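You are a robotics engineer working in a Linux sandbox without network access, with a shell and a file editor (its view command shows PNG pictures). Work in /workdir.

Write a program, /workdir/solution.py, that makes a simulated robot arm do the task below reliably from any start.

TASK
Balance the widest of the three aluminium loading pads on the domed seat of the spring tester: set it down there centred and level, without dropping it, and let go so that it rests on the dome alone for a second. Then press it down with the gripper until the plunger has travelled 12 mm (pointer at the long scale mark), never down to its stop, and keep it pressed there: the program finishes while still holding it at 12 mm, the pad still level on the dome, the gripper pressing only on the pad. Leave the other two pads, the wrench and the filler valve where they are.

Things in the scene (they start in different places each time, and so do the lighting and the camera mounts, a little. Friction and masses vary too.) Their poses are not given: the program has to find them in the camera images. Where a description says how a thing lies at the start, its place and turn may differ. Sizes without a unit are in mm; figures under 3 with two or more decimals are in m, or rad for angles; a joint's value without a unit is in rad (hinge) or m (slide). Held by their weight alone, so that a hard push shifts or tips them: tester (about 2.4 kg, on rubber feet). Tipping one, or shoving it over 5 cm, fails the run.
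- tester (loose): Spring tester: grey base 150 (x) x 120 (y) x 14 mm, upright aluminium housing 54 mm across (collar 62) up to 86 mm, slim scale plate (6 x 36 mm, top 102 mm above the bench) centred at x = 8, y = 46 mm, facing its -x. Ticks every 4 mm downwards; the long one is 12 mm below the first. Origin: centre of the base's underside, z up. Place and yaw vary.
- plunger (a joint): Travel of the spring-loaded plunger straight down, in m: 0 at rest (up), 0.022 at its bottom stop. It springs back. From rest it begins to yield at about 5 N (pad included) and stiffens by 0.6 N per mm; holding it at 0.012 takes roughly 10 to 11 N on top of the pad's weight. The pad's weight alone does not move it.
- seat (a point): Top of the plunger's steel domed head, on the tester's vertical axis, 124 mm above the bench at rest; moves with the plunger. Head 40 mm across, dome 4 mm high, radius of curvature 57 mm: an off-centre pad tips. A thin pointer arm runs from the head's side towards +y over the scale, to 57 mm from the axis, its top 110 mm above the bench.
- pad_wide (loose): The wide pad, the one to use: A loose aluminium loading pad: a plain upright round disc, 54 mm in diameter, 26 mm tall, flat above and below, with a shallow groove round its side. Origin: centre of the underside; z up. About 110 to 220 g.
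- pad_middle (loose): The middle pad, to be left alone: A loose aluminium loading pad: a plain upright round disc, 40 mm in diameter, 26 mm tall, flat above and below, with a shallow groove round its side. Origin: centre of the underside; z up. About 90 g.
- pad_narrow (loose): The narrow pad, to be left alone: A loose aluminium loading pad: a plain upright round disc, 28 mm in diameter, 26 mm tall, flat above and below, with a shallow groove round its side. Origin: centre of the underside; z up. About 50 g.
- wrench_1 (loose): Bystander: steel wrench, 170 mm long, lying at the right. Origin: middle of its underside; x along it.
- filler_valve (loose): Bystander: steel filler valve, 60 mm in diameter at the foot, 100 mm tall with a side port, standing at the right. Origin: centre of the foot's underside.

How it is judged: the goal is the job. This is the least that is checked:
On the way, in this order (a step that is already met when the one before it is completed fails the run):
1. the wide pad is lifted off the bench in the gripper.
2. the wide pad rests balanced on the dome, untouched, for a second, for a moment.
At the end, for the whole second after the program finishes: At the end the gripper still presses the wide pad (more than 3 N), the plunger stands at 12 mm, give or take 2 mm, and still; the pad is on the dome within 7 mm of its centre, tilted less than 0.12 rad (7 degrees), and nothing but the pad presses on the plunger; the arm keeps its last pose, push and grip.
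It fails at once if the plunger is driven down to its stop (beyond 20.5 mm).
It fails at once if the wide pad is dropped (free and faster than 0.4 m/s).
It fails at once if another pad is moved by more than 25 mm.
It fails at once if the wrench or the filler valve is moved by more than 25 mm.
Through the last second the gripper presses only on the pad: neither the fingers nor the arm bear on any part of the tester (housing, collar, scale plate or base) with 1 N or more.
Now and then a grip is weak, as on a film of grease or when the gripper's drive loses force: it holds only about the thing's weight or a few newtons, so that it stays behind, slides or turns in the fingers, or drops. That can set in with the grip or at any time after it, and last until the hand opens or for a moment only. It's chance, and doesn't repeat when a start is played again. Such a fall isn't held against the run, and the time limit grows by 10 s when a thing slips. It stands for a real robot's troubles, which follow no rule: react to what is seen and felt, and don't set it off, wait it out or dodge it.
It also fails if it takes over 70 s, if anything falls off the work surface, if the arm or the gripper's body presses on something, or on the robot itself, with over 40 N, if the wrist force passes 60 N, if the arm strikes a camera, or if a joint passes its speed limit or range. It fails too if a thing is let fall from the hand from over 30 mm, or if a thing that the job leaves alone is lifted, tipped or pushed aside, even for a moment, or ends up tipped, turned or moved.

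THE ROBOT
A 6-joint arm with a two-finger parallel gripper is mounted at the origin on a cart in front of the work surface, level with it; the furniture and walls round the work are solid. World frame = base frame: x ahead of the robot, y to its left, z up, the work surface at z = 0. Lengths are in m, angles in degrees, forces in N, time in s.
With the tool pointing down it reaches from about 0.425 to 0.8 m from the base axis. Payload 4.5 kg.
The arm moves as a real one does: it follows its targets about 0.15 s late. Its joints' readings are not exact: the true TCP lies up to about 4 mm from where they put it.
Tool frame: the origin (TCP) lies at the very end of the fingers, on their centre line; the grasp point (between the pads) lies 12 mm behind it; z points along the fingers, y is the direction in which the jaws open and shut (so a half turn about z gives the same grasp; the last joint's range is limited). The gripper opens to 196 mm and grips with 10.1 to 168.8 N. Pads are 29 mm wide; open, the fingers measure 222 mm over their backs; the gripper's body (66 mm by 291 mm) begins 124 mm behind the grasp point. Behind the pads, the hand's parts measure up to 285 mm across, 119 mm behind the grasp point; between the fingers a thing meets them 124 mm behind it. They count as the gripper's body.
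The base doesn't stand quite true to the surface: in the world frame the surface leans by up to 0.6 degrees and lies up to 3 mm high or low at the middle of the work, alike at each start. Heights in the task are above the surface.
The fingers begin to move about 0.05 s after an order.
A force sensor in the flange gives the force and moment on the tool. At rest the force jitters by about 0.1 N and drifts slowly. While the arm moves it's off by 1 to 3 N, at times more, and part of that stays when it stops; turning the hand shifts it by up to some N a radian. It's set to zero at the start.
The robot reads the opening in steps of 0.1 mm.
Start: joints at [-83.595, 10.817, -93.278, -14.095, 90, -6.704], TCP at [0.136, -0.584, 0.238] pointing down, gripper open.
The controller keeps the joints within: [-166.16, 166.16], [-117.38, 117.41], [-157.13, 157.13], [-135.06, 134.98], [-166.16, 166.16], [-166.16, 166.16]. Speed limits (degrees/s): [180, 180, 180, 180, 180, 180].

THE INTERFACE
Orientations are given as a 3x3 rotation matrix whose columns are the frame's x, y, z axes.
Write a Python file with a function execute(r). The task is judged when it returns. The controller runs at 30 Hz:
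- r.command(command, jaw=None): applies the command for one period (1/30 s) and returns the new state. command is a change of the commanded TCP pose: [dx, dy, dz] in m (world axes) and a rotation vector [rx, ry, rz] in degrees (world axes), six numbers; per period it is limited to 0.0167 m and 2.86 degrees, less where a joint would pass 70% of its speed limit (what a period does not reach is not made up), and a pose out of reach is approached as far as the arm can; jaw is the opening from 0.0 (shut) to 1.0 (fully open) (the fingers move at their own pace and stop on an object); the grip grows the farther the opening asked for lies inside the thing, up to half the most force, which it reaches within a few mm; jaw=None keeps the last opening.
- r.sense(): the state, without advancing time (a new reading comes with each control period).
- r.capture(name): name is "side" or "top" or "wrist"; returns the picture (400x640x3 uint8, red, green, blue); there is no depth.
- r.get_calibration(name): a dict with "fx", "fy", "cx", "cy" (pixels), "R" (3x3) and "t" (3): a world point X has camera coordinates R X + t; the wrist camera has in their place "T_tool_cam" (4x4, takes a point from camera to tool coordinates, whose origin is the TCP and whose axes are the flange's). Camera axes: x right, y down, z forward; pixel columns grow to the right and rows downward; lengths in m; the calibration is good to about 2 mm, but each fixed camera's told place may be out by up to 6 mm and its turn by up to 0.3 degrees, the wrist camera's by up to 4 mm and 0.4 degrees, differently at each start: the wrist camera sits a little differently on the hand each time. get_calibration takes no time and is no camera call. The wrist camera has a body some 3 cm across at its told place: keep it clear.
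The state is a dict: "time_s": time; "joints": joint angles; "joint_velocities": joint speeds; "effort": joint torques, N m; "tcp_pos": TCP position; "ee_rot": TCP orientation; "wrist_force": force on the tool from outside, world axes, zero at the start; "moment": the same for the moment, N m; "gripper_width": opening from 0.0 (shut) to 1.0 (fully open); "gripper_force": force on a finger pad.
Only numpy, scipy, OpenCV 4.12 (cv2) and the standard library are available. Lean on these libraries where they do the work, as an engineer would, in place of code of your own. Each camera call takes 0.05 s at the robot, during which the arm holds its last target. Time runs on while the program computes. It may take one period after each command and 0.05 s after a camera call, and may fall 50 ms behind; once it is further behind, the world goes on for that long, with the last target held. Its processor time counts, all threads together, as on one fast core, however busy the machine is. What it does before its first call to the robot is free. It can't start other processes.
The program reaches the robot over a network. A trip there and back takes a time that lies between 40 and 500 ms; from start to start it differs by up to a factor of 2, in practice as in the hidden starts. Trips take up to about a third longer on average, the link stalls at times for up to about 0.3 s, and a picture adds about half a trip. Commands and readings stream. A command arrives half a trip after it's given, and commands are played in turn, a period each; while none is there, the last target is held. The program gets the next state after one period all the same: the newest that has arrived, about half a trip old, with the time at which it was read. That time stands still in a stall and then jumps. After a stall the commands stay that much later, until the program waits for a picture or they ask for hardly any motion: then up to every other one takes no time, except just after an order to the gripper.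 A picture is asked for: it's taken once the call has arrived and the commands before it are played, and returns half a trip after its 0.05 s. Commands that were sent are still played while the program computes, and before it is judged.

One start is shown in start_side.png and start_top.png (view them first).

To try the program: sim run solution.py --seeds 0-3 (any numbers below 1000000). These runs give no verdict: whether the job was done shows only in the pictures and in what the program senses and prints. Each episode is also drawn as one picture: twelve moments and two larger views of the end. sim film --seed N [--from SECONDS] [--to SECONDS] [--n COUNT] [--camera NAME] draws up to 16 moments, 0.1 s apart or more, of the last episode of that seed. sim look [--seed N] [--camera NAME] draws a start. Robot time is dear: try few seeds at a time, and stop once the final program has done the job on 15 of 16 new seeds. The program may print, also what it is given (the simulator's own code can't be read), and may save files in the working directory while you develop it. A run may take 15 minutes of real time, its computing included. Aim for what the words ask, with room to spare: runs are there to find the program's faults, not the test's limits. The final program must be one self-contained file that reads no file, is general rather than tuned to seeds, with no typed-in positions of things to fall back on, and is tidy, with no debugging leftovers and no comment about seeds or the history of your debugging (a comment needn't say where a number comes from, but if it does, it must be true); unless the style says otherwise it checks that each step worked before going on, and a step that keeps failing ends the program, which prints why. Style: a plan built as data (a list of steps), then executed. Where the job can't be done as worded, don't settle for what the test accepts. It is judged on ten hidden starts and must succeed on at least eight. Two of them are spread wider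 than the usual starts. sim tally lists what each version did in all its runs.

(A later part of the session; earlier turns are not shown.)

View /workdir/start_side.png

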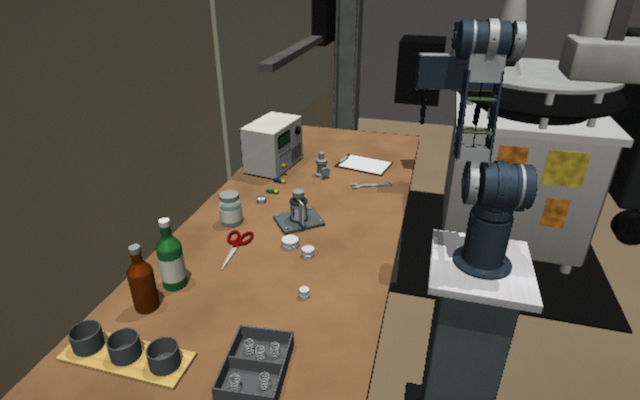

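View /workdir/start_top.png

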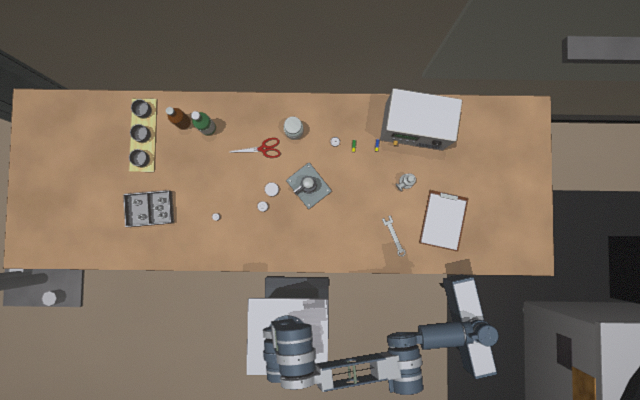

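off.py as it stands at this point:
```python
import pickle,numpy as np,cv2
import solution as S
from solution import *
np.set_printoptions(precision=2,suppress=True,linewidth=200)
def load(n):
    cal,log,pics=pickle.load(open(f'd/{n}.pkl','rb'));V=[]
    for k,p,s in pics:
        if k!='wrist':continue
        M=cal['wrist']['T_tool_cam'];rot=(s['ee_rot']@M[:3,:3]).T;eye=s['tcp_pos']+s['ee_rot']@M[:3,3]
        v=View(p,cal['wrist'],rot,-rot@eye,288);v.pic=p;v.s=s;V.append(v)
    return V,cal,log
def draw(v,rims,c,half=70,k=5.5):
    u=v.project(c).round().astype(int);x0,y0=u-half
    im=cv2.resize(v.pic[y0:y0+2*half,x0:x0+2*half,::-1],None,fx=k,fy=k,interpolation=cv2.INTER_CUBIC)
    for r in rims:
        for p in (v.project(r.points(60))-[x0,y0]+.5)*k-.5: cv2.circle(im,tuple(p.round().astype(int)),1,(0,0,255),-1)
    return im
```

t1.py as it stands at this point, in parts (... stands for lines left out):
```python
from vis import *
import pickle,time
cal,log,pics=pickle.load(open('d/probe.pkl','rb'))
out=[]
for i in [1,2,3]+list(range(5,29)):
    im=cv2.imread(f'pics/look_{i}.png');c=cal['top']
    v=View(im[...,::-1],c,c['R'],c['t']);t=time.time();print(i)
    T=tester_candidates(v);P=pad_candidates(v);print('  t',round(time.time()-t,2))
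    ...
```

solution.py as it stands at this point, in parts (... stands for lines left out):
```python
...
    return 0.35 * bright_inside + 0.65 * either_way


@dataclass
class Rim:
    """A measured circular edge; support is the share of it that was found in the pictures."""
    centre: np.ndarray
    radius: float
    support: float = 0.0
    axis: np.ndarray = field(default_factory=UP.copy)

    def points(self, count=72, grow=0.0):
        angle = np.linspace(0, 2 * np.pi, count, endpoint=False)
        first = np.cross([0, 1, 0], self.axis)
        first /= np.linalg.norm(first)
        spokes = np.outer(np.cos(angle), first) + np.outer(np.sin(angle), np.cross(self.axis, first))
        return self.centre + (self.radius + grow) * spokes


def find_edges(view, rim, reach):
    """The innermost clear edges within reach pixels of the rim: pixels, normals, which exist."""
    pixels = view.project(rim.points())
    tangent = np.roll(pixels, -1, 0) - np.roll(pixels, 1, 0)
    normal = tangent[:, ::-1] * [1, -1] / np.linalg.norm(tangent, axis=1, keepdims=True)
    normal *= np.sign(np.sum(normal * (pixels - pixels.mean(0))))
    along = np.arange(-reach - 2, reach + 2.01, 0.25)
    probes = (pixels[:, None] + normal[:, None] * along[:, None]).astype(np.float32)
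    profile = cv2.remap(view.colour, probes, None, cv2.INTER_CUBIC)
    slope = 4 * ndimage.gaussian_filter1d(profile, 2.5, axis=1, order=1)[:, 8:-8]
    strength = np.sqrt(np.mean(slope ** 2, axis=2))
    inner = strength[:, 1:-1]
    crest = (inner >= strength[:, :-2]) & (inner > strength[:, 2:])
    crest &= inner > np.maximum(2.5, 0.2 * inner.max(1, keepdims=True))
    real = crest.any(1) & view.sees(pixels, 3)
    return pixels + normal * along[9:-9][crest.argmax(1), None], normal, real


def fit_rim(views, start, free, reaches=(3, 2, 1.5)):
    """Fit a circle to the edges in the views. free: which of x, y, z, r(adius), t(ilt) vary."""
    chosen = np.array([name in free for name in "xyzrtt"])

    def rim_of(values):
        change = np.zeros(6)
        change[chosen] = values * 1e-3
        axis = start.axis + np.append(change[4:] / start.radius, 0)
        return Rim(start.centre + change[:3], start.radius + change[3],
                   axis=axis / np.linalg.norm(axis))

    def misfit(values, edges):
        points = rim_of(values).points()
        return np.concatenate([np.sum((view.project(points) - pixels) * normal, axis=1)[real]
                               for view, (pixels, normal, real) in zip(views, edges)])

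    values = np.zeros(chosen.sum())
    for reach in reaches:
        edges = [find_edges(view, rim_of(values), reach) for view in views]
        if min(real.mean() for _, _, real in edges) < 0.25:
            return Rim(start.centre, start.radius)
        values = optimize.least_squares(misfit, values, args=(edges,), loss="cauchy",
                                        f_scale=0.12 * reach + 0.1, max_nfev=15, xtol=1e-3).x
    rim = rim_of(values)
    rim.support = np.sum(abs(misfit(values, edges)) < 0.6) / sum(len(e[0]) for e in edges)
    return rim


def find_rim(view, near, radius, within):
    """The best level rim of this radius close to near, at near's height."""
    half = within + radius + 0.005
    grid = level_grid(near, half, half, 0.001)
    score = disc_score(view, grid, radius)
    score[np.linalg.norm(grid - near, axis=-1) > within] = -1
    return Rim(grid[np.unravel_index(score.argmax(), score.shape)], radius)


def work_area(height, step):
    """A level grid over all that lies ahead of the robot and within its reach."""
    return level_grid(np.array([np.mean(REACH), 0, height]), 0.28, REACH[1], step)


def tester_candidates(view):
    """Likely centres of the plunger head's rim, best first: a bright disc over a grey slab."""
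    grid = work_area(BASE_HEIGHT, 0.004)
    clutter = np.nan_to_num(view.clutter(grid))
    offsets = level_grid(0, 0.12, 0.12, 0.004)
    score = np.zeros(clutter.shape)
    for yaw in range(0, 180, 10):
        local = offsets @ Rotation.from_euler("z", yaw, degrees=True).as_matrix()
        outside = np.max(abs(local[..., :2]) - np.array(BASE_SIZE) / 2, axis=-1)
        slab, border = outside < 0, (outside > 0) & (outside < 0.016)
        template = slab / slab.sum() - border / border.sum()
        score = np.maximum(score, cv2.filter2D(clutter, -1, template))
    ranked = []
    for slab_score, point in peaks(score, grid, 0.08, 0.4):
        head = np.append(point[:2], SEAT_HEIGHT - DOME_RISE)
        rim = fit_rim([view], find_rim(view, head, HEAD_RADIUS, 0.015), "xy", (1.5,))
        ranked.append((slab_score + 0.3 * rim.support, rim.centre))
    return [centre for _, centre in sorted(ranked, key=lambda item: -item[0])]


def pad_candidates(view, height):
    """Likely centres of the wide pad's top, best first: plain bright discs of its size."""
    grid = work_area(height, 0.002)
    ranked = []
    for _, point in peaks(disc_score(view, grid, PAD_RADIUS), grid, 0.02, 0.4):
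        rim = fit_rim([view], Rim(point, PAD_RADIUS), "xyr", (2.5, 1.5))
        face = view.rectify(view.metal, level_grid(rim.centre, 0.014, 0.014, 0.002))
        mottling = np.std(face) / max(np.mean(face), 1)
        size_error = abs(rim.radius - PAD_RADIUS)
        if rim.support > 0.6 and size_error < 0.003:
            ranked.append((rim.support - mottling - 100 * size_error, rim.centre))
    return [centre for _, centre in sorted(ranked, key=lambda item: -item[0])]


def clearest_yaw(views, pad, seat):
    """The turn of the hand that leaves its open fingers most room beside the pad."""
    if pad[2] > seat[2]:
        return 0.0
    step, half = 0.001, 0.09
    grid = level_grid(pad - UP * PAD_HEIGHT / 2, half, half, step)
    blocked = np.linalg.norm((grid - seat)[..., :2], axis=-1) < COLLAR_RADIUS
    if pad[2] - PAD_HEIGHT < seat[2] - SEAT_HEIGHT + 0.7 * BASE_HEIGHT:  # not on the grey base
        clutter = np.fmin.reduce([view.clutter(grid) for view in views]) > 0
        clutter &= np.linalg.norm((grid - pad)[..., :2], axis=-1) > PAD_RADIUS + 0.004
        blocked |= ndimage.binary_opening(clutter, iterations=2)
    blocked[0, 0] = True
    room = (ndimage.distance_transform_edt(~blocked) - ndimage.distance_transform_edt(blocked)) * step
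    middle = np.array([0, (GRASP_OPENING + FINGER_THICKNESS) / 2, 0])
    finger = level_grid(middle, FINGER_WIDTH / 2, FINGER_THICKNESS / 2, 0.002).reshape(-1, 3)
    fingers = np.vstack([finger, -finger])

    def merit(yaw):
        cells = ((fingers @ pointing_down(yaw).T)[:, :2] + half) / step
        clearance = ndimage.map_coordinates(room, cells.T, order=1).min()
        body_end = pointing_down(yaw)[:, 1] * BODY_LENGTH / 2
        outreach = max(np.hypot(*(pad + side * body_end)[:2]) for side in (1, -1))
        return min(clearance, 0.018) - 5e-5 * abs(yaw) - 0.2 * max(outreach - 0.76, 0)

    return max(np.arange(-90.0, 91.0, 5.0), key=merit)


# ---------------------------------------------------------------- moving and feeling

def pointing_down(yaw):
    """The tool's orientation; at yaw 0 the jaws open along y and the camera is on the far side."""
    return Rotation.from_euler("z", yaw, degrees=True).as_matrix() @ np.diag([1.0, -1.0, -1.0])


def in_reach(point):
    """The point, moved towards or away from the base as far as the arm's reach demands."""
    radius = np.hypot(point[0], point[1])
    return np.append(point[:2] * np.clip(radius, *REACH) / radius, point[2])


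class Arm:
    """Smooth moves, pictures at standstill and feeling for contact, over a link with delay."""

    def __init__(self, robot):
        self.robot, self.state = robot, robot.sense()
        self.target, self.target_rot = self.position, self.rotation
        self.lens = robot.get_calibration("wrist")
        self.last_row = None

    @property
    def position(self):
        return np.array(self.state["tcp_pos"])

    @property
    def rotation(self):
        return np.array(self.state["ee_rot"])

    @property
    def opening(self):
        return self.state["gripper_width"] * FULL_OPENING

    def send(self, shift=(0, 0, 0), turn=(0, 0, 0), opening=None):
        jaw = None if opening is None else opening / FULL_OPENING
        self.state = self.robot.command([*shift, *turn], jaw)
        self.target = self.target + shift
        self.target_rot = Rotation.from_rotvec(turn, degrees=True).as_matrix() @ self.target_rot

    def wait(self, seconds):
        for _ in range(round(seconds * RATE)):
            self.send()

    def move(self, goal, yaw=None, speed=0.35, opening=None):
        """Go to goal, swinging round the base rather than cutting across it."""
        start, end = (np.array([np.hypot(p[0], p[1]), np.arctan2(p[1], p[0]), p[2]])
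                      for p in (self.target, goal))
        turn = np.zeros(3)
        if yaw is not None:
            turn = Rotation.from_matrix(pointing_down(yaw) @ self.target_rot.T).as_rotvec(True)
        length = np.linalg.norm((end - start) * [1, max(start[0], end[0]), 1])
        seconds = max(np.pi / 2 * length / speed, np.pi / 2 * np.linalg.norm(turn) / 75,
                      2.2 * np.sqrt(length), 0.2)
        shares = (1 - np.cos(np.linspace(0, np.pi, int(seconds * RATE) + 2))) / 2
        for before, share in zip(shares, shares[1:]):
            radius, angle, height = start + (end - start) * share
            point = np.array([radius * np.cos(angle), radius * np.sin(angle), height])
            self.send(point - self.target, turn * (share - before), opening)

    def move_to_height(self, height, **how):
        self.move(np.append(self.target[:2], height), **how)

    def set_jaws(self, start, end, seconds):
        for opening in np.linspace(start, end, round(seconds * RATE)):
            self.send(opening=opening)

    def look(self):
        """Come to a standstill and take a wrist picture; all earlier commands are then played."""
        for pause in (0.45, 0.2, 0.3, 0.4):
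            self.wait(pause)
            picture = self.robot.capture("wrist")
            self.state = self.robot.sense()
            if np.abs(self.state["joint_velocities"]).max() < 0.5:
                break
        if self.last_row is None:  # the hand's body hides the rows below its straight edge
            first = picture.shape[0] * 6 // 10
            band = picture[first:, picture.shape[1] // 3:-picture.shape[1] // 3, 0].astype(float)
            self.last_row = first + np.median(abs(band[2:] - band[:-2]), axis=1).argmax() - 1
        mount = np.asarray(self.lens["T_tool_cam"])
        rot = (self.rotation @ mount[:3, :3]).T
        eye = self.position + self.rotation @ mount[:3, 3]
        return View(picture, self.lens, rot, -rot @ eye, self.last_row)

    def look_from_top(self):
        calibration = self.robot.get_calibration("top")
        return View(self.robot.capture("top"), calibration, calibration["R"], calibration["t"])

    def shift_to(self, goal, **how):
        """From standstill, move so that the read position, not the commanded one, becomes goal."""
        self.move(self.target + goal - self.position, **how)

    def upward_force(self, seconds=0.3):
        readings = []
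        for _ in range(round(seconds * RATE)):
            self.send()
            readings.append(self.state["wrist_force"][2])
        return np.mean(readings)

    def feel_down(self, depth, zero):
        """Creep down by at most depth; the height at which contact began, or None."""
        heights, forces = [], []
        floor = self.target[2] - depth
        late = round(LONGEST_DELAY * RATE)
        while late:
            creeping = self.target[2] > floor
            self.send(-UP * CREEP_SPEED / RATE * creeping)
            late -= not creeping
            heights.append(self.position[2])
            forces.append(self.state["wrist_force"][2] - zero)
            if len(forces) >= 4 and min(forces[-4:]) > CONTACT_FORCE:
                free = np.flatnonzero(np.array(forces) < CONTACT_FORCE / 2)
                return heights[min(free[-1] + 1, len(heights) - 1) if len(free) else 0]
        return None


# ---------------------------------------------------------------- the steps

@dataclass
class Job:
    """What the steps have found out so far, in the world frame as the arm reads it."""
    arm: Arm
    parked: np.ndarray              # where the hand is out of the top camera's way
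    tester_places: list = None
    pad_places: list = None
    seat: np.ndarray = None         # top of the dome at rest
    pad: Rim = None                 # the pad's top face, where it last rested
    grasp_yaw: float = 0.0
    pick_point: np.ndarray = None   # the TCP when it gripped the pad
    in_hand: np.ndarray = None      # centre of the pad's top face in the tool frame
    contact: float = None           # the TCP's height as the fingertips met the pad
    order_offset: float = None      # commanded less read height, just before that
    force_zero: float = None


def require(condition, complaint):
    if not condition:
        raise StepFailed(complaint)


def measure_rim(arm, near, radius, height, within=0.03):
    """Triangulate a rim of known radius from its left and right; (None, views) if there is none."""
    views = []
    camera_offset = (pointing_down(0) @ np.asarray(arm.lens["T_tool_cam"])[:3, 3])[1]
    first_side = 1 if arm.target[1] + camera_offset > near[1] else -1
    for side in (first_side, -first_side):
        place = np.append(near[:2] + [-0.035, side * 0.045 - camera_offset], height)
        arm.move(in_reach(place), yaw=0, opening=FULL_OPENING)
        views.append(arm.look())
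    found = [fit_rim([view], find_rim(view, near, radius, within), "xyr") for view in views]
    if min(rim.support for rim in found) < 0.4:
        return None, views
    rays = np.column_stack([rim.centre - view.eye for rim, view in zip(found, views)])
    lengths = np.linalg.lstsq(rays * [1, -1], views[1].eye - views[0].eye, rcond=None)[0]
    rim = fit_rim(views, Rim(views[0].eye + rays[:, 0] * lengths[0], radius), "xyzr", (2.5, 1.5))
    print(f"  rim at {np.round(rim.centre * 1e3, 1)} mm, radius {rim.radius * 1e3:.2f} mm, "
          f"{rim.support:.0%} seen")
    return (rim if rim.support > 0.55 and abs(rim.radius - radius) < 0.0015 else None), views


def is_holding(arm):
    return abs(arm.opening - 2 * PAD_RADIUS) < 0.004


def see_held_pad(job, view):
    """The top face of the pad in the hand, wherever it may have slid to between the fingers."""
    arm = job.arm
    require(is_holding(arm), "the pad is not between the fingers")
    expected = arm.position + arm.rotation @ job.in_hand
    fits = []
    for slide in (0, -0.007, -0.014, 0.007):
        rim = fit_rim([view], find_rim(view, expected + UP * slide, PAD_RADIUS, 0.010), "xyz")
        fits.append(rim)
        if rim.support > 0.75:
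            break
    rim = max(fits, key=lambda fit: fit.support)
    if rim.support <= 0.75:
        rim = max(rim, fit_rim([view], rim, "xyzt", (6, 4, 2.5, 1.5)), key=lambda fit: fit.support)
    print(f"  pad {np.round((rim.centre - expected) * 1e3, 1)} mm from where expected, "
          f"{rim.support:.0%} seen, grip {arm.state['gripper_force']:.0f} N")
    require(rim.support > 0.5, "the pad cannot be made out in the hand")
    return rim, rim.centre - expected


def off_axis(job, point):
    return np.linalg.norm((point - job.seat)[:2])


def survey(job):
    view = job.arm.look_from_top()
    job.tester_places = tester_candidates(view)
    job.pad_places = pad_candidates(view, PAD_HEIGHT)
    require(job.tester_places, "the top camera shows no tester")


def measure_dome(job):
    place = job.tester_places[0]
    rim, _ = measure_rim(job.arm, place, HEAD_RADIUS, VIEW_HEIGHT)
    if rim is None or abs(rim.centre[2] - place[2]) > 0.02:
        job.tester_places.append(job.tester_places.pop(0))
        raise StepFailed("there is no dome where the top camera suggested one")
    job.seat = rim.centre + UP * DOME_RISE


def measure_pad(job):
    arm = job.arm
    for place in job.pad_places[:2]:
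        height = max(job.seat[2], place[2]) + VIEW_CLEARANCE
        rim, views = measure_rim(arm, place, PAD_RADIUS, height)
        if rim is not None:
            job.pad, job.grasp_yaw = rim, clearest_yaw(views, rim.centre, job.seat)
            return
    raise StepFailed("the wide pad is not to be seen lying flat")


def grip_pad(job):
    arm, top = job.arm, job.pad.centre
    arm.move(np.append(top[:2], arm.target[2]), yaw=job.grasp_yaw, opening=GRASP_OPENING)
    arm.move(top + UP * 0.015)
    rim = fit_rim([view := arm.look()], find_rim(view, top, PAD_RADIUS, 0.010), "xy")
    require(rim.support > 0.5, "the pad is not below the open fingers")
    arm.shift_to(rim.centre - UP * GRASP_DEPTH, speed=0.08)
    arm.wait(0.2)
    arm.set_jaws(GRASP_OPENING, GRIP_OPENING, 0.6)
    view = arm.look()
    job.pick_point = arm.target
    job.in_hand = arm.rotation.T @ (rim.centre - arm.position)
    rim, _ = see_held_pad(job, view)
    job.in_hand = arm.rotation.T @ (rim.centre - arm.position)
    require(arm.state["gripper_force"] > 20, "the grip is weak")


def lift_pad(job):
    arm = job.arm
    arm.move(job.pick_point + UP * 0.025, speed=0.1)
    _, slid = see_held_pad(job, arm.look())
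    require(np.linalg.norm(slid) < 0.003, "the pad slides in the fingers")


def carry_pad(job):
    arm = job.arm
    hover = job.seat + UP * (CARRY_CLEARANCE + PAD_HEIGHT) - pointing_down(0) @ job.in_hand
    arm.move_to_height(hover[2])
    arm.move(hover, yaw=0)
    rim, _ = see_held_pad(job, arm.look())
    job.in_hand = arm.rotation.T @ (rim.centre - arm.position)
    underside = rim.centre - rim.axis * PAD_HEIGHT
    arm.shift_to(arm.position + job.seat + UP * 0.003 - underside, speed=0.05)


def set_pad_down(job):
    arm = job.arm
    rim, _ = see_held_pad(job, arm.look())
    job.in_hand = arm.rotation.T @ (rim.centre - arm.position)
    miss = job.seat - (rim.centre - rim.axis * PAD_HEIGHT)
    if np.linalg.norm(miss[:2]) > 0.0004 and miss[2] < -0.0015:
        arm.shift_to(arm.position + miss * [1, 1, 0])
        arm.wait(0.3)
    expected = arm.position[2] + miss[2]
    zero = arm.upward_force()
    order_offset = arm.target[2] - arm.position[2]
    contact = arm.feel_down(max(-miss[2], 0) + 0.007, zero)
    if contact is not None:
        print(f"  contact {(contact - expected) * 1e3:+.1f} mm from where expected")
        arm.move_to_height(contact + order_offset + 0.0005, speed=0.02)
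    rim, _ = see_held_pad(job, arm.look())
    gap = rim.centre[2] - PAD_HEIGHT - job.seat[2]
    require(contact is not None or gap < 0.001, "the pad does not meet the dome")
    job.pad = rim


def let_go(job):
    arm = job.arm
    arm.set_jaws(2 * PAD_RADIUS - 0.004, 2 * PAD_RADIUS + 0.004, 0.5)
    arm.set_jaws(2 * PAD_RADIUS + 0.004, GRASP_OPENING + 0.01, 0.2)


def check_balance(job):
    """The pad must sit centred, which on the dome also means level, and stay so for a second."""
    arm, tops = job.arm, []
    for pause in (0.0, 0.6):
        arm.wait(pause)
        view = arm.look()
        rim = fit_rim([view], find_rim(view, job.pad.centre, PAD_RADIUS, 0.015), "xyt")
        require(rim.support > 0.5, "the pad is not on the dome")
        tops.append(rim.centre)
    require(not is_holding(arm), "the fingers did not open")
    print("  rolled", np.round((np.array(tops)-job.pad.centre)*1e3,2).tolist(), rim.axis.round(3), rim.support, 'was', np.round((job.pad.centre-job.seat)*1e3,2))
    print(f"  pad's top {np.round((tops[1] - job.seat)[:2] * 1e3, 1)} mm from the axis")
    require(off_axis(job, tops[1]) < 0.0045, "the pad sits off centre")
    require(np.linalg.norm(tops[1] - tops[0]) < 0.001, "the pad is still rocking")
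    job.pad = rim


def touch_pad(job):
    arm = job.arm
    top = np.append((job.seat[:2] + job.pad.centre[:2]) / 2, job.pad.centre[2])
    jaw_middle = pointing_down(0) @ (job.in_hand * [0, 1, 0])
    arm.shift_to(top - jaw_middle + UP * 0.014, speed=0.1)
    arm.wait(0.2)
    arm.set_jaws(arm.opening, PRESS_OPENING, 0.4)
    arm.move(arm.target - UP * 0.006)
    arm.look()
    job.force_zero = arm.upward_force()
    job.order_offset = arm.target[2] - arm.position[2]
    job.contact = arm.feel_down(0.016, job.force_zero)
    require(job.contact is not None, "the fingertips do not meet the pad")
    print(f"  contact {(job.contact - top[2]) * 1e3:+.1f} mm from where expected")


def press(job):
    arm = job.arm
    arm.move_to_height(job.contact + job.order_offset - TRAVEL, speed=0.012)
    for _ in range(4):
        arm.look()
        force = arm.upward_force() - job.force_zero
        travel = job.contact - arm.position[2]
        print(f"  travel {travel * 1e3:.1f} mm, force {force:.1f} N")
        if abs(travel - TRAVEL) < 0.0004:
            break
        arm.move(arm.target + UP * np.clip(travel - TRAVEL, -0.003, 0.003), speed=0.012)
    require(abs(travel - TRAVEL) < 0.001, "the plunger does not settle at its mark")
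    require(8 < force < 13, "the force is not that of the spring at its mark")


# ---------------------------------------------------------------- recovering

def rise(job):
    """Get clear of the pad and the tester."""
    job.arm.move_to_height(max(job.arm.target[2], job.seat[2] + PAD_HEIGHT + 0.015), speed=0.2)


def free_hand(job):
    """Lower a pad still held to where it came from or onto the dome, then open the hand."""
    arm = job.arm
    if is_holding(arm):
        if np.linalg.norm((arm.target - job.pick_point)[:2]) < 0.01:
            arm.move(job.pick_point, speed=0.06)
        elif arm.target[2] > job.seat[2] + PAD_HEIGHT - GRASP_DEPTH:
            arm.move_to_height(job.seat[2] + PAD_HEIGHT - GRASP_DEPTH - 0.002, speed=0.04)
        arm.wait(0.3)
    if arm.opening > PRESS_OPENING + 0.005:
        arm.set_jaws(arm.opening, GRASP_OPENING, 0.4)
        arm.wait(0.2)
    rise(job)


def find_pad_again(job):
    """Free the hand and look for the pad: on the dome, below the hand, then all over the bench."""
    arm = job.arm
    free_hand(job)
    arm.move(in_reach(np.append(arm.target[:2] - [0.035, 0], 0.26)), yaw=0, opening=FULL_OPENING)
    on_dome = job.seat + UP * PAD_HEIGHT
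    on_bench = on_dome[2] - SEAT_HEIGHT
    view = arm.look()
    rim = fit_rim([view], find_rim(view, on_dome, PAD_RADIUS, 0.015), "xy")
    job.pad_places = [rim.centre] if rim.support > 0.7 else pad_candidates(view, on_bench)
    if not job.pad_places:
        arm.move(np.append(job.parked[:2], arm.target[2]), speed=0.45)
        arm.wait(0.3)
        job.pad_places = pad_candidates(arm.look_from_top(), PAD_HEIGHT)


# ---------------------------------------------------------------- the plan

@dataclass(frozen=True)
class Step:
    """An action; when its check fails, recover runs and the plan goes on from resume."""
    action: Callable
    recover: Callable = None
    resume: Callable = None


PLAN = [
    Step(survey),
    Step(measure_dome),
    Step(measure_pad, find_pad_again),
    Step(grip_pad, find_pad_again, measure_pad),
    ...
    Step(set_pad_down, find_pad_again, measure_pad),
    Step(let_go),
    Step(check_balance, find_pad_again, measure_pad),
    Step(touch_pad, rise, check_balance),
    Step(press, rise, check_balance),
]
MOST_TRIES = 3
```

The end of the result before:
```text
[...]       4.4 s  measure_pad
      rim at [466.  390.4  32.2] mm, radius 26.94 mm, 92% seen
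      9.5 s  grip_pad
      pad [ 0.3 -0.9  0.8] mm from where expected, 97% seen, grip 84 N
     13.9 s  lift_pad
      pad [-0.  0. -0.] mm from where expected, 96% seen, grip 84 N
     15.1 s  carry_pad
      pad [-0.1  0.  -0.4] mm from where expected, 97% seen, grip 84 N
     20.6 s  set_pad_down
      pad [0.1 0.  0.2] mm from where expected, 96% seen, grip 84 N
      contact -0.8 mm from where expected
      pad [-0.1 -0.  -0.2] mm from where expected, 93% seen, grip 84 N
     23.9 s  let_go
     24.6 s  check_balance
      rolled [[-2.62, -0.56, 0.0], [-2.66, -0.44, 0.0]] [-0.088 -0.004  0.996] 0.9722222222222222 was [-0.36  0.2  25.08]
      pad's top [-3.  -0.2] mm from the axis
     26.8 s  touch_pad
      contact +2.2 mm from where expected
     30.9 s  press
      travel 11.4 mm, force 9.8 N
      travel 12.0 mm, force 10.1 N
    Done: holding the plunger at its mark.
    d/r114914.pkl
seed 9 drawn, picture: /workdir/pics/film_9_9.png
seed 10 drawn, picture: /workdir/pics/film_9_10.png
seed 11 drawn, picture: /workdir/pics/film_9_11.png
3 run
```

```bash
cd /workdir; python3 - <<'E'
s=open('solution.py').read()
def rep(a,b):
    global s
    assert s.count(a)==1,(a,s.count(a)); s=s.replace(a,b)
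def between(a,b,new):
    global s
    i=s.index(a);j=s.index(b,i) if b else len(s);s=s[:i]+new+s[j:]
rep("def points(self, count=72, grow=0.0):","def points(self, count=72):")
rep("(self.radius + grow) * spokes","self.radius * spokes")
rep('''        spokes = np.outer(np.cos(angle), first) + np.outer(np.sin(angle), np.cross(self.axis, first))
''','''        second = np.cross(self.axis, first)
        spokes = np.outer(np.cos(angle), first) + np.outer(np.sin(angle), second)
''')
rep('''    return [centre for _, centre in sorted(ranked, key=lambda item: -item[0])]


def pad_candidates''','''    return front_runners(ranked)


def pad_candidates''')
rep('''def tester_candidates(view):''','''def front_runners(ranked):
    """Of (score, place) pairs, the places that score nearly as well as the best, best first."""
    ranked = sorted(ranked, key=lambda item: -item[0])
    return [place for score, place in ranked if score > ranked[0][0] - 0.2]


def tester_candidates(view):''')
between("def pad_candidates","def clearest_yaw",'''def pad_candidates(view, height, seat=None):
    """Likely centres of the wide pad's top, best first: whole, round discs of its size."""
    grid = work_area(height, 0.002)
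    ranked = []
    for score, point in peaks(disc_score(view, grid, PAD_RADIUS), grid, 0.02, 0.35):
        rim = fit_rim([view], Rim(point, PAD_RADIUS), "xyr", (2, 1.5))
        size_error = abs(rim.radius - PAD_RADIUS)
        if DBG: print('    ',round(score,2),rim.centre.round(3),round(rim.radius*1e3,1),round(rim.support,2))
        if rim.support > 0.65 and size_error < 0.0025:
            ranked.append((score + rim.support - 100 * size_error, rim.centre))
    return front_runners(ranked)


DBG=0
''')
rep("pad_candidates(view, height, seat=None)","pad_candidates(view, height)")
rep('''    room = (ndimage.distance_transform_edt(~blocked) - ndimage.distance_transform_edt(blocked)) * step
''','''    room = ndimage.distance_transform_edt(~blocked, step)
    room -= ndimage.distance_transform_edt(blocked, step)
''')
rep("    blocked[0, 0] = True\n","    blocked[0, 0] = True  # the distance transform needs at least one obstacle\n")
between("    def feel_down","# ---------------------------------------------------------------- the steps",'''    def feel_down(self, depth):
        """From standstill, creep down by at most depth until something is met."""
        zero = self.upward_force()
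        order_offset = self.target[2] - self.position[2]
        floor = self.target[2] - depth
        heights, forces = [self.position[2]], [0.0]
        periods_left = round(LONGEST_DELAY * RATE)
        while periods_left:
            if self.target[2] > floor:
                self.send(-UP * CREEP_SPEED / RATE)
            else:
                self.send()
                periods_left -= 1
            heights.append(self.position[2])
            forces.append(self.state["wrist_force"][2] - zero)
            if min(forces[-4:]) > CONTACT_FORCE:
                return Contact(np.mean(heights[-5:-3]), order_offset, zero)
        return None

    def lower_to_rest(self, depth):
        """Creep down until the held thing rests, then ease off; whether a contact was felt."""
        contact = self.feel_down(depth)
        if contact:
            self.move_to_height(contact.height + contact.order_offset + 0.0005, speed=0.02)
        return contact is not None


''')
rep('''class Arm:
''','''@dataclass
class Contact:
    """Where a downward touch began."""
    height: float        # of the TCP, as read
    order_offset: float  # commanded less read height, before the touch
    force_zero: float    # upward force read before the touch


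class Arm:
''')
between("@dataclass\nclass Job","# ---------------------------------------------------------------- the plan",'''@dataclass
class Job:
    """What the steps have found out so far, in the world frame as the arm reads it."""
    arm: Arm
    parked: np.ndarray              # where the hand is out of the top camera's way
    tester_places: list = None
    pad_places: list = None
    view_height: float = VIEW_HEIGHT
    seat: np.ndarray = None         # top of the dome at rest
    pad: np.ndarray = None          # centre of the pad's top face where it last rested
    grasp_yaw: float = 0.0
    pick_point: np.ndarray = None   # the TCP when it gripped the pad
    in_hand: np.ndarray = None      # centre of the pad's top face in the tool frame
    contact: Contact = None         # of the fingertips with the pad on the dome


def require(condition, complaint):
    if not condition:
        raise StepFailed(complaint)


def measure_rim(arm, near, radius, height):
    """Triangulate a rim from its left and its right. Gives its centre or None, and the views."""
    views = []
    camera_offset = (pointing_down(0) @ np.asarray(arm.lens["T_tool_cam"])[:3, 3])[1]
    first_side = 1 if arm.target[1] + camera_offset > near[1] else -1
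    for side in (first_side, -first_side):
        place = np.append(near[:2] + [-0.045, side * 0.045 - camera_offset], height)
        arm.move(in_reach(place), yaw=0, opening=FULL_OPENING)
        views.append(arm.look())
    found = [fit_rim([view], find_rim(view, near, radius, 0.03), "xyr") for view in views]
    if min(rim.support for rim in found) < 0.35:
        return None, views
    rays = np.column_stack([rim.centre - view.eye for rim, view in zip(found, views)])
    lengths = np.linalg.lstsq(rays * [1, -1], views[1].eye - views[0].eye, rcond=None)[0]
    rim = fit_rim(views, Rim(views[0].eye + rays[:, 0] * lengths[0], radius), "xyzr", (2.5, 1.5))
    print(f"  rim at {np.round(rim.centre * 1e3, 1)} mm, radius {rim.radius * 1e3:.2f} mm, "
          f"{rim.support:.0%} seen")
    matches = (rim.support > 0.5 and abs(rim.radius - radius) < 0.0012
               and abs(rim.centre[2] - near[2]) < 0.03)
    return (rim.centre if matches else None), views


def is_holding(arm):
    return abs(arm.opening - 2 * PAD_RADIUS) < 0.003


def is_gripping_firmly(arm):
    return is_holding(arm) and arm.state["gripper_force"] > 20


def see_held_pad(job):
    """Find the pad's top face in the hand, even if it has slid or turned; also how far it moved."""
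    arm = job.arm
    view = arm.look()
    require(is_holding(arm), "the pad is not between the fingers")
    expected = arm.position + arm.rotation @ job.in_hand
    fits = []
    for slide in (0, -0.006, -0.012, -0.018, 0.006):
        level = fit_rim([view], find_rim(view, expected + UP * slide, PAD_RADIUS, 0.010), "xyz")
        tilted = fit_rim([view], level, "xyzt")
        clearly_tilted = np.linalg.norm(tilted.axis[:2]) > 0.04 and tilted.support > level.support
        fits.append(tilted if clearly_tilted else level)
        if fits[-1].support > 0.75:
            break
    rim = max(fits, key=lambda fit: fit.support)
    require(rim.support > 0.5, "the pad cannot be made out in the hand")
    job.in_hand = arm.rotation.T @ (rim.centre - arm.position)
    moved = np.linalg.norm(rim.centre - expected)
    print(f"  pad in the hand moved {moved * 1e3:.1f} mm, {rim.support:.0%} seen, "
          f"grip {arm.state['gripper_force']:.0f} N")
    return rim, moved


def underside(rim):
    return rim.centre - rim.axis * PAD_HEIGHT


def survey(job):
    view = job.arm.look_from_top()
    job.tester_places = tester_candidates(view)
    job.pad_places = pad_candidates(view, PAD_HEIGHT)
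    require(job.tester_places, "the top camera shows no tester")


def measure_dome(job):
    head, _ = measure_rim(job.arm, job.tester_places[0], HEAD_RADIUS, job.view_height)
    require(head is not None, "no dome is seen where the top camera suggested one")
    job.seat = head + UP * DOME_RISE


def measure_pad(job):
    for place in job.pad_places[:2]:
        height = max(job.seat[2], place[2]) + VIEW_CLEARANCE
        top, views = measure_rim(job.arm, place, PAD_RADIUS, height)
        if top is not None:
            job.pad, job.grasp_yaw = top, clearest_yaw(views, top, job.seat)
            return
    raise StepFailed("the wide pad is not to be seen lying flat")


def grip_pad(job):
    arm = job.arm
    arm.move(np.append(job.pad[:2], arm.target[2]), yaw=job.grasp_yaw, opening=GRASP_OPENING)
    arm.move(job.pad + UP * 0.015)
    view = arm.look()
    rim = fit_rim([view], find_rim(view, job.pad, PAD_RADIUS, 0.010), "xy")
    require(rim.support > 0.5, "the pad is not below the open fingers")
    arm.shift_to(rim.centre - UP * GRASP_DEPTH, speed=0.08)
    arm.wait(0.2)
    arm.set_jaws(GRASP_OPENING, GRIP_OPENING, 0.6)
    job.pick_point, job.in_hand = arm.target, np.array([0, 0, -GRASP_DEPTH])
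    see_held_pad(job)
    require(is_gripping_firmly(arm), "the grip is weak")


def lift_pad(job):
    job.arm.move(job.pick_point + UP * 0.025, speed=0.1)
    _, moved = see_held_pad(job)
    require(moved < 0.003, "the pad slides in the fingers")
    require(is_gripping_firmly(job.arm), "the grip is weak")


def carry_pad(job):
    """Bring the pad over the dome, and down to just above it."""
    arm = job.arm
    hover = job.seat + UP * (CARRY_CLEARANCE + PAD_HEIGHT) - pointing_down(0) @ job.in_hand
    arm.move_to_height(hover[2])
    require(is_gripping_firmly(arm), "the grip gave way on the way up")
    arm.move(hover, yaw=0)
    rim, _ = see_held_pad(job)
    arm.shift_to(arm.position + job.seat + UP * 0.003 - underside(rim), speed=0.05)


def set_pad_down(job):
    arm = job.arm
    rim, _ = see_held_pad(job)
    miss = job.seat - underside(rim)
    if np.linalg.norm(miss[:2]) > 0.0004 and miss[2] < -0.0015:
        arm.shift_to(arm.position + miss * [1, 1, 0])
        arm.wait(0.3)
    felt = arm.lower_to_rest(max(-miss[2], 0) + 0.006)
    rim, _ = see_held_pad(job)
    miss = job.seat - underside(rim)
    print(f"  underside {np.round(-miss * 1e3, 1)} mm from the seat")
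    # A pad that slides in the fingers passes on too little force to be felt, but is seen to rest.
    require(felt or miss[2] > -0.001, "the pad does not meet the dome")
    job.pad = rim.centre


def let_go(job):
    job.arm.set_jaws(2 * PAD_RADIUS - 0.004, 2 * PAD_RADIUS + 0.004, 0.5)
    job.arm.set_jaws(2 * PAD_RADIUS + 0.004, GRASP_OPENING + 0.01, 0.2)


def check_balance(job):
    """The free pad must sit centred and level, at the same place in pictures a second apart."""
    arm, before = job.arm, None
    for _ in range(4):
        view = arm.look()
        require(arm.opening > GRASP_OPENING - 0.003, "the fingers did not open")
        rim = fit_rim([view], find_rim(view, job.pad, PAD_RADIUS, 0.012), "xyt")
        require(rim.support > 0.5, "the pad is not on the dome")
        if before is not None and np.linalg.norm(rim.centre - before) < 0.001:
            break
        before = rim.centre
        arm.wait(0.6)
    else:
        raise StepFailed("the pad does not come to rest")
    offset, tilt = (rim.centre - job.seat)[:2], np.linalg.norm(rim.axis[:2])
    print(f"  top {np.round(offset * 1e3, 1)} mm from the axis, tilt {tilt:.3f} rad")
    require(np.linalg.norm(offset) < 0.005 and tilt < 0.12, "the pad sits off centre")


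def touch_pad(job):
    """Bring the fingertips, a little apart so that they keep the pad level, onto its top."""
    arm = job.arm
    jaw_middle = pointing_down(0) @ (job.in_hand * [0, 1, 0])
    arm.shift_to(np.append(job.seat[:2], job.pad[2] + 0.016) - jaw_middle, speed=0.1)
    arm.wait(0.2)
    arm.set_jaws(arm.opening, PRESS_OPENING, 0.4)
    arm.move(arm.target - UP * 0.007)
    arm.look()
    job.contact = arm.feel_down(0.017)
    require(job.contact, "the fingertips do not meet the pad")
    print(f"  met the pad {(job.contact.height - job.pad[2]) * 1e3:+.1f} mm from where it was seen")


def press(job):
    arm, contact = job.arm, job.contact
    arm.move_to_height(contact.height + contact.order_offset - TRAVEL, speed=0.012)
    for _ in range(4):
        arm.look()
        force = arm.upward_force() - contact.force_zero
        travel = contact.height - arm.position[2]
        print(f"  travel {travel * 1e3:.1f} mm, force {force:.1f} N")
        if abs(travel - TRAVEL) < 0.0004:
            break
        arm.move(arm.target + UP * np.clip(travel - TRAVEL, -0.003, 0.003), speed=0.012)
    else:
        raise StepFailed("the plunger does not settle at its mark")
    require(8.5 < force < 12.5, "the force is not that of the spring at its mark")


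# ---------------------------------------------------------------- recovering

def change_view(job):
    """Try the next likely place of the tester, and from higher up, which moves the shadows."""
    job.tester_places.append(job.tester_places.pop(0))
    job.view_height += 0.03


def back_off(job):
    """Let the plunger come up slowly, and open the hand above the pad."""
    job.arm.move_to_height(job.pad[2] + 0.016, speed=0.04)
    job.arm.wait(0.2)
    job.arm.set_jaws(job.arm.opening, GRASP_OPENING, 0.4)


def free_hand(job):
    """Put a pad still held back where it came from, or else on the dome below; then open."""
    arm = job.arm
    if is_holding(arm):
        if np.linalg.norm((arm.target - job.pick_point)[:2]) < 0.01:
            arm.move(job.pick_point + UP * 0.015, speed=0.25)
            arm.move(job.pick_point, speed=0.05)
        else:
            arm.lower_to_rest(CARRY_CLEARANCE + 0.005)
        arm.wait(0.3)
    if arm.opening < GRASP_OPENING:
        arm.set_jaws(arm.opening, GRASP_OPENING, 0.4)
        arm.wait(0.2)


def find_pad_again(job):
    """Free the hand and look for the pad: on the dome, below the hand, then all over the bench."""
    arm, on_dome = job.arm, job.seat + UP * PAD_HEIGHT
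    free_hand(job)
    arm.move_to_height(max(arm.target[2], on_dome[2] + 0.015))
    arm.move(in_reach(np.append(arm.target[:2] - [0.035, 0], 0.26)), yaw=0, opening=FULL_OPENING)
    view = arm.look()
    head = fit_rim([view], Rim(job.seat - UP * DOME_RISE, HEAD_RADIUS), "xy")
    cover = fit_rim([view], find_rim(view, on_dome, PAD_RADIUS, 0.012), "xyt")
    if cover.support > 0.6 and head.support < 0.5:
        job.pad_places = [cover.centre]
    else:
        job.pad_places = pad_candidates(view, on_dome[2] - SEAT_HEIGHT)
    if not job.pad_places:
        arm.move(np.append(job.parked[:2], arm.target[2]), speed=0.45)
        job.pad_places = pad_candidates(arm.look_from_top(), PAD_HEIGHT)


''')
rep("Step(measure_dome),","Step(measure_dome, change_view),")
rep("Step(touch_pad, rise,","Step(touch_pad, back_off,")
rep("Step(press, rise,","Step(press, back_off,")
open('solution.py','w').write(s)
E
cat > t1.py <<'E'
from off import *
S.DBG=1
cal,log,pics=pickle.load(open('d/probe.pkl','rb'))
out=[]
for i in [1,2,3]+list(range(5,29)):
    im=cv2.imread(f'pics/look_{i}.png');c=cal['top']
    v=View(im[...,::-1],c,c['R'],c['t']);print(i)
    T=tester_candidates(v);P=pad_candidates(v,.026);print('  n',len(T),len(P))
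    for L,col in((T,(0,0,255)),(P,(255,0,0))):
        for k,p in enumerate(L): cv2.circle(im,tuple(v.project(p).round().astype(int)),12,col,2 if k==0 else 1)
    out.append(im[80:280,120:480])
out.append(out[0])
cv2.imwrite('d/m.png',np.vstack([np.hstack(out[i:i+4]) for i in range(0,28,4)]))
print('wrist')
for _,im,s in pics[2:6]:
    T=np.eye(4);T[:3,:3]=s['ee_rot'];T[:3,3]=s['tcp_pos'];T=np.linalg.inv(T@cal['wrist']['T_tool_cam'])
    print(pad_candidates(View(im,cal['wrist'],T[:3,:3],T[:3,3],290),.032))
for n in('r113962','r114914','r106741'):
  V,_,_=load(n)
  for v in V[:3]: print(n,pad_candidates(v,.03))
E
python3 t1.py
```

View /workdir/d/m.png

```text
1
     0.82 [0.46 0.1  0.03] 26.5 1.0
     0.51 [ 0.61 -0.43  0.03] 23.8 0.89
     0.38 [ 0.53 -0.    0.03] 25.2 0.46
     0.36 [0.48 0.34 0.03] 19.3 0.57
  n 1 1
2
     0.84 [0.58 0.1  0.03] 26.5 1.0
     0.46 [ 0.58 -0.46  0.03] 28.5 0.71
     0.41 [ 0.55 -0.22  0.03] 26.1 0.58
     0.39 [ 0.61 -0.21  0.03] 26.2 0.62
  n 1 1
3
     0.84 [0.56 0.36 0.03] 26.4 1.0
     0.48 [ 0.64 -0.48  0.03] 23.4 0.83
     0.37 [ 0.54 -0.21  0.03] 26.0 0.49
     0.36 [ 0.61 -0.13  0.03] 26.4 0.5
  n 1 1
5
     0.84 [0.47 0.1  0.03] 26.4 1.0
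     0.56 [ 0.56 -0.4   0.03] 23.3 0.93
     0.46 [ 0.61 -0.08  0.03] 23.9 0.68
     0.4 [0.41 0.53 0.03] 26.3 0.68
  n 1 1
6
     0.85 [0.49 0.16 0.03] 26.0 1.0
     0.51 [ 0.61 -0.43  0.03] 22.4 0.94
     0.4 [ 0.64 -0.11  0.03] 26.6 0.68
     0.37 [ 0.58 -0.14  0.03] 26.3 0.49
  n 1 1
7
     0.8 [0.58 0.17 0.03] 26.1 1.0
     0.49 [ 0.58 -0.41  0.03] 23.3 0.96
     0.38 [ 0.46 -0.06  0.03] 26.9 0.47
     0.36 [ 0.55 -0.12  0.03] 25.0 0.53
  n 1 1
8
     0.82 [0.41 0.28 0.03] 26.6 1.0
     0.51 [ 0.64 -0.46  0.03] 23.7 1.0
     0.38 [ 0.6  -0.03  0.03] 25.9 0.53
     0.36 [0.52 0.05 0.03] 25.2 0.43
  n 1 1
9
     0.86 [0.57 0.15 0.03] 26.5 1.0
     0.53 [ 0.6  -0.46  0.03] 22.9 0.97
     0.48 [0.4  0.03 0.03] 26.2 0.53
     0.38 [0.46 0.03 0.03] 25.1 0.6
  n 1 1
10
     0.83 [0.5  0.17 0.03] 26.2 1.0
     0.54 [ 0.58 -0.45  0.03] 23.2 0.83
     0.38 [ 0.47 -0.24  0.03] 24.2 0.5
     0.36 [ 0.53 -0.14  0.03] 24.7 0.4
  n 1 1
11
     0.85 [0.52 0.12 0.03] 26.7 1.0
     0.49 [ 0.58 -0.43  0.03] 24.4 0.74
     0.39 [ 0.56 -0.17  0.03] 25.6 0.51
     0.37 [0.54 0.31 0.03] 19.6 0.85
  n 1 1
12
     0.82 [0.44 0.39 0.03] 27.0 1.0
     0.49 [ 0.6  -0.46  0.03] 23.8 0.89
     0.38 [0.44 0.5  0.03] 23.1 0.72
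     0.37 [0.43 0.59 0.03] 22.5 0.67
  n 3 1
13
     0.84 [0.55 0.15 0.03] 26.3 1.0
     0.49 [ 0.58 -0.46  0.03] 23.3 0.89
     0.38 [ 0.56 -0.07  0.03] 25.9 0.68
     0.38 [ 0.52 -0.03  0.03] 24.8 0.51
  n 1 1
14
     0.85 [0.48 0.11 0.03] 26.8 1.0
     0.57 [ 0.61 -0.48  0.03] 24.0 0.9
     0.38 [ 0.59 -0.2   0.03] 26.7 0.62
     0.36 [0.64 0.14 0.03] 23.2 0.69
  n 1 1
15
     0.83 [0.51 0.17 0.03] 26.6 1.0
     0.53 [ 0.57 -0.41  0.03] 23.1 0.72
     0.38 [0.49 0.29 0.03] 19.1 0.58
     0.36 [ 0.48 -0.2   0.03] 26.8 0.56
  n 1 1
16
     0.82 [0.54 0.   0.03] 26.2 1.0
     0.58 [ 0.57 -0.45  0.03] 23.8 1.0
     0.36 [ 0.49 -0.15  0.03] 26.8 0.46
     0.36 [ 0.58 -0.19  0.03] 24.2 0.5
  n 1 1
17
     0.84 [0.56 0.18 0.03] 26.3 1.0
     0.54 [ 0.64 -0.43  0.03] 23.5 0.97
     0.39 [ 0.47 -0.31  0.03] 25.7 0.56
     0.36 [ 0.47 -0.25  0.03] 25.7 0.49
  n 1 1
18
     0.81 [0.42 0.37 0.03] 26.9 1.0
     0.49 [ 0.62 -0.48  0.03] 23.6 0.97
     0.39 [ 0.57 -0.17  0.03] 24.5 0.53
     0.35 [ 0.67 -0.17  0.03] 25.6 0.53
  n 1 1
19
     0.84 [0.47 0.37 0.03] 26.2 1.0
     0.44 [ 0.46 -0.19  0.03] 23.9 0.67
     0.43 [ 0.63 -0.42  0.03] 22.7 0.9
  n 1 1
20
     0.85 [0.47 0.1  0.03] 26.4 1.0
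     0.52 [ 0.56 -0.43  0.03] 24.0 0.9
     0.37 [ 0.61 -0.1   0.03] 26.5 0.71
     0.36 [ 0.57 -0.06  0.03] 25.7 0.54
  n 1 1
21
     0.79 [0.56 0.11 0.03] 27.0 1.0
     0.4 [0.46 0.29 0.03] 20.4 0.97
     0.4 [ 0.64 -0.45  0.03] 23.3 0.89
  n 1 1
22
     0.83 [0.47 0.22 0.03] 26.0 1.0
     0.45 [ 0.58 -0.47  0.03] 23.8 0.92
  n 1 1
23
     0.85 [0.47 0.02 0.03] 26.2 1.0
     0.49 [ 0.55 -0.47  0.03] 25.9 0.78
     0.38 [ 0.56 -0.28  0.03] 25.4 0.5
     0.38 [ 0.47 -0.31  0.03] 26.1 0.51
  n 1 1
24
     0.83 [0.42 0.24 0.03] 26.7 1.0
     0.49 [ 0.57 -0.42  0.03] 28.6 0.76
     0.37 [ 0.56 -0.15  0.03] 24.3 0.49
     0.36 [ 0.65 -0.18  0.03] 24.5 0.51
  n 1 1
25
     0.81 [0.52 0.02 0.03] 26.2 1.0
     0.57 [ 0.63 -0.48  0.03] 23.7 1.0
     0.39 [ 0.48 -0.07  0.03] 26.2 0.53
     0.35 [ 0.4  -0.15  0.03] 23.3 0.47
  n 1 1
26
     0.83 [0.54 0.1  0.03] 26.8 1.0
     0.55 [ 0.57 -0.48  0.03] 23.2 0.88
     0.36 [0.47 0.59 0.03] 25.5 0.56
  n 1 1
27
     0.83 [0.59 0.24 0.03] 26.2 1.0
     0.46 [ 0.55 -0.41  0.03] 22.4 0.54
     0.42 [ 0.54 -0.2   0.03] 25.2 0.58
     0.37 [ 0.52 -0.25  0.03] 25.9 0.67
  n 1 1
28
     0.83 [0.48 0.08 0.03] 26.0 1.0
     0.51 [ 0.57 -0.46  0.03] 23.3 0.99
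     0.37 [0.48 0.51 0.03] 26.4 0.53
     0.36 [ 0.5  -0.09  0.03] 25.3 0.49
  n 1 1
wrist
     0.66 [0.46 0.09 0.03] 26.8 0.99
     0.51 [0.58 0.01 0.03] 24.6 1.0
     0.46 [0.48 0.32 0.03] 25.7 0.35
[array([0.46, 0.09, 0.03])]
     0.61 [ 0.58 -0.05  0.03] 24.7 0.58
     0.41 [ 0.53 -0.01  0.03] 26.0 0.29
[]
     0.63 [ 0.56 -0.04  0.03] 26.0 1.0
     0.44 [0.47 0.1  0.03] 27.0 0.42
     0.38 [0.48 0.32 0.03] 26.7 0.29
[array([ 0.57, -0.04,  0.03])]
     0.53 [0.57 0.01 0.03] 26.1 0.97
     0.36 [0.47 0.09 0.03] 24.9 0.21
[array([0.57, 0.01, 0.03])]
     0.63 [ 0.58 -0.47  0.03] 26.5 0.71
     0.52 [ 0.6  -0.22  0.03] 26.7 0.85
r113962 [array([ 0.6 , -0.22,  0.03]), array([ 0.58, -0.47,  0.03])]
     0.81 [0.54 0.11 0.03] 27.0 1.0
     0.51 [ 0.6  -0.25  0.03] 26.7 0.92
     0.49 [ 0.58 -0.48  0.03] 26.3 0.6
     0.38 [0.55 0.09 0.03] 26.2 0.49
r113962 [array([0.54, 0.11, 0.03])]
     0.81 [0.54 0.11 0.03] 26.8 0.94
     0.49 [0.56 0.29 0.03] 27.6 0.35
     0.37 [ 0.58 -0.18  0.03] 26.3 0.26
r113962 [array([0.54, 0.11, 0.03])]
     0.73 [ 0.39 -0.22  0.03] 26.6 1.0
     0.37 [ 0.45 -0.23  0.03] 26.6 0.17
     0.36 [ 0.43 -0.28  0.03] 25.5 0.21
r114914 [array([ 0.38, -0.22,  0.03])]
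     0.77 [ 0.38 -0.25  0.03] 26.7 0.99
     0.37 [ 0.46 -0.22  0.03] 25.9 0.22
     0.36 [ 0.37 -0.19  0.03] 26.4 0.15
r114914 [array([ 0.38, -0.25,  0.03])]
     0.87 [0.47 0.39 0.03] 27.0 1.0
     0.46 [0.44 0.16 0.03] 26.0 0.32
     0.39 [0.46 0.5  0.03] 26.1 0.33
     0.35 [0.45 0.59 0.03] 25.9 0.38
r114914 [array([0.47, 0.39, 0.03])]
     0.52 [0.4  0.04 0.03] 26.9 0.93
     0.4 [0.6  0.15 0.03] 27.3 0.43
r106741 [array([0.4 , 0.04, 0.03])]
     0.51 [0.4  0.01 0.03] 27.0 0.82
     0.45 [0.49 0.31 0.03] 27.1 0.25
     0.39 [0.6  0.14 0.03] 27.2 0.22
r106741 [array([0.4 , 0.01, 0.03])]
     0.83 [0.6  0.15 0.03] 27.0 1.0
     0.38 [0.5  0.31 0.03] 27.9 0.32
r106741 [array([0.6 , 0.15, 0.03])]
```

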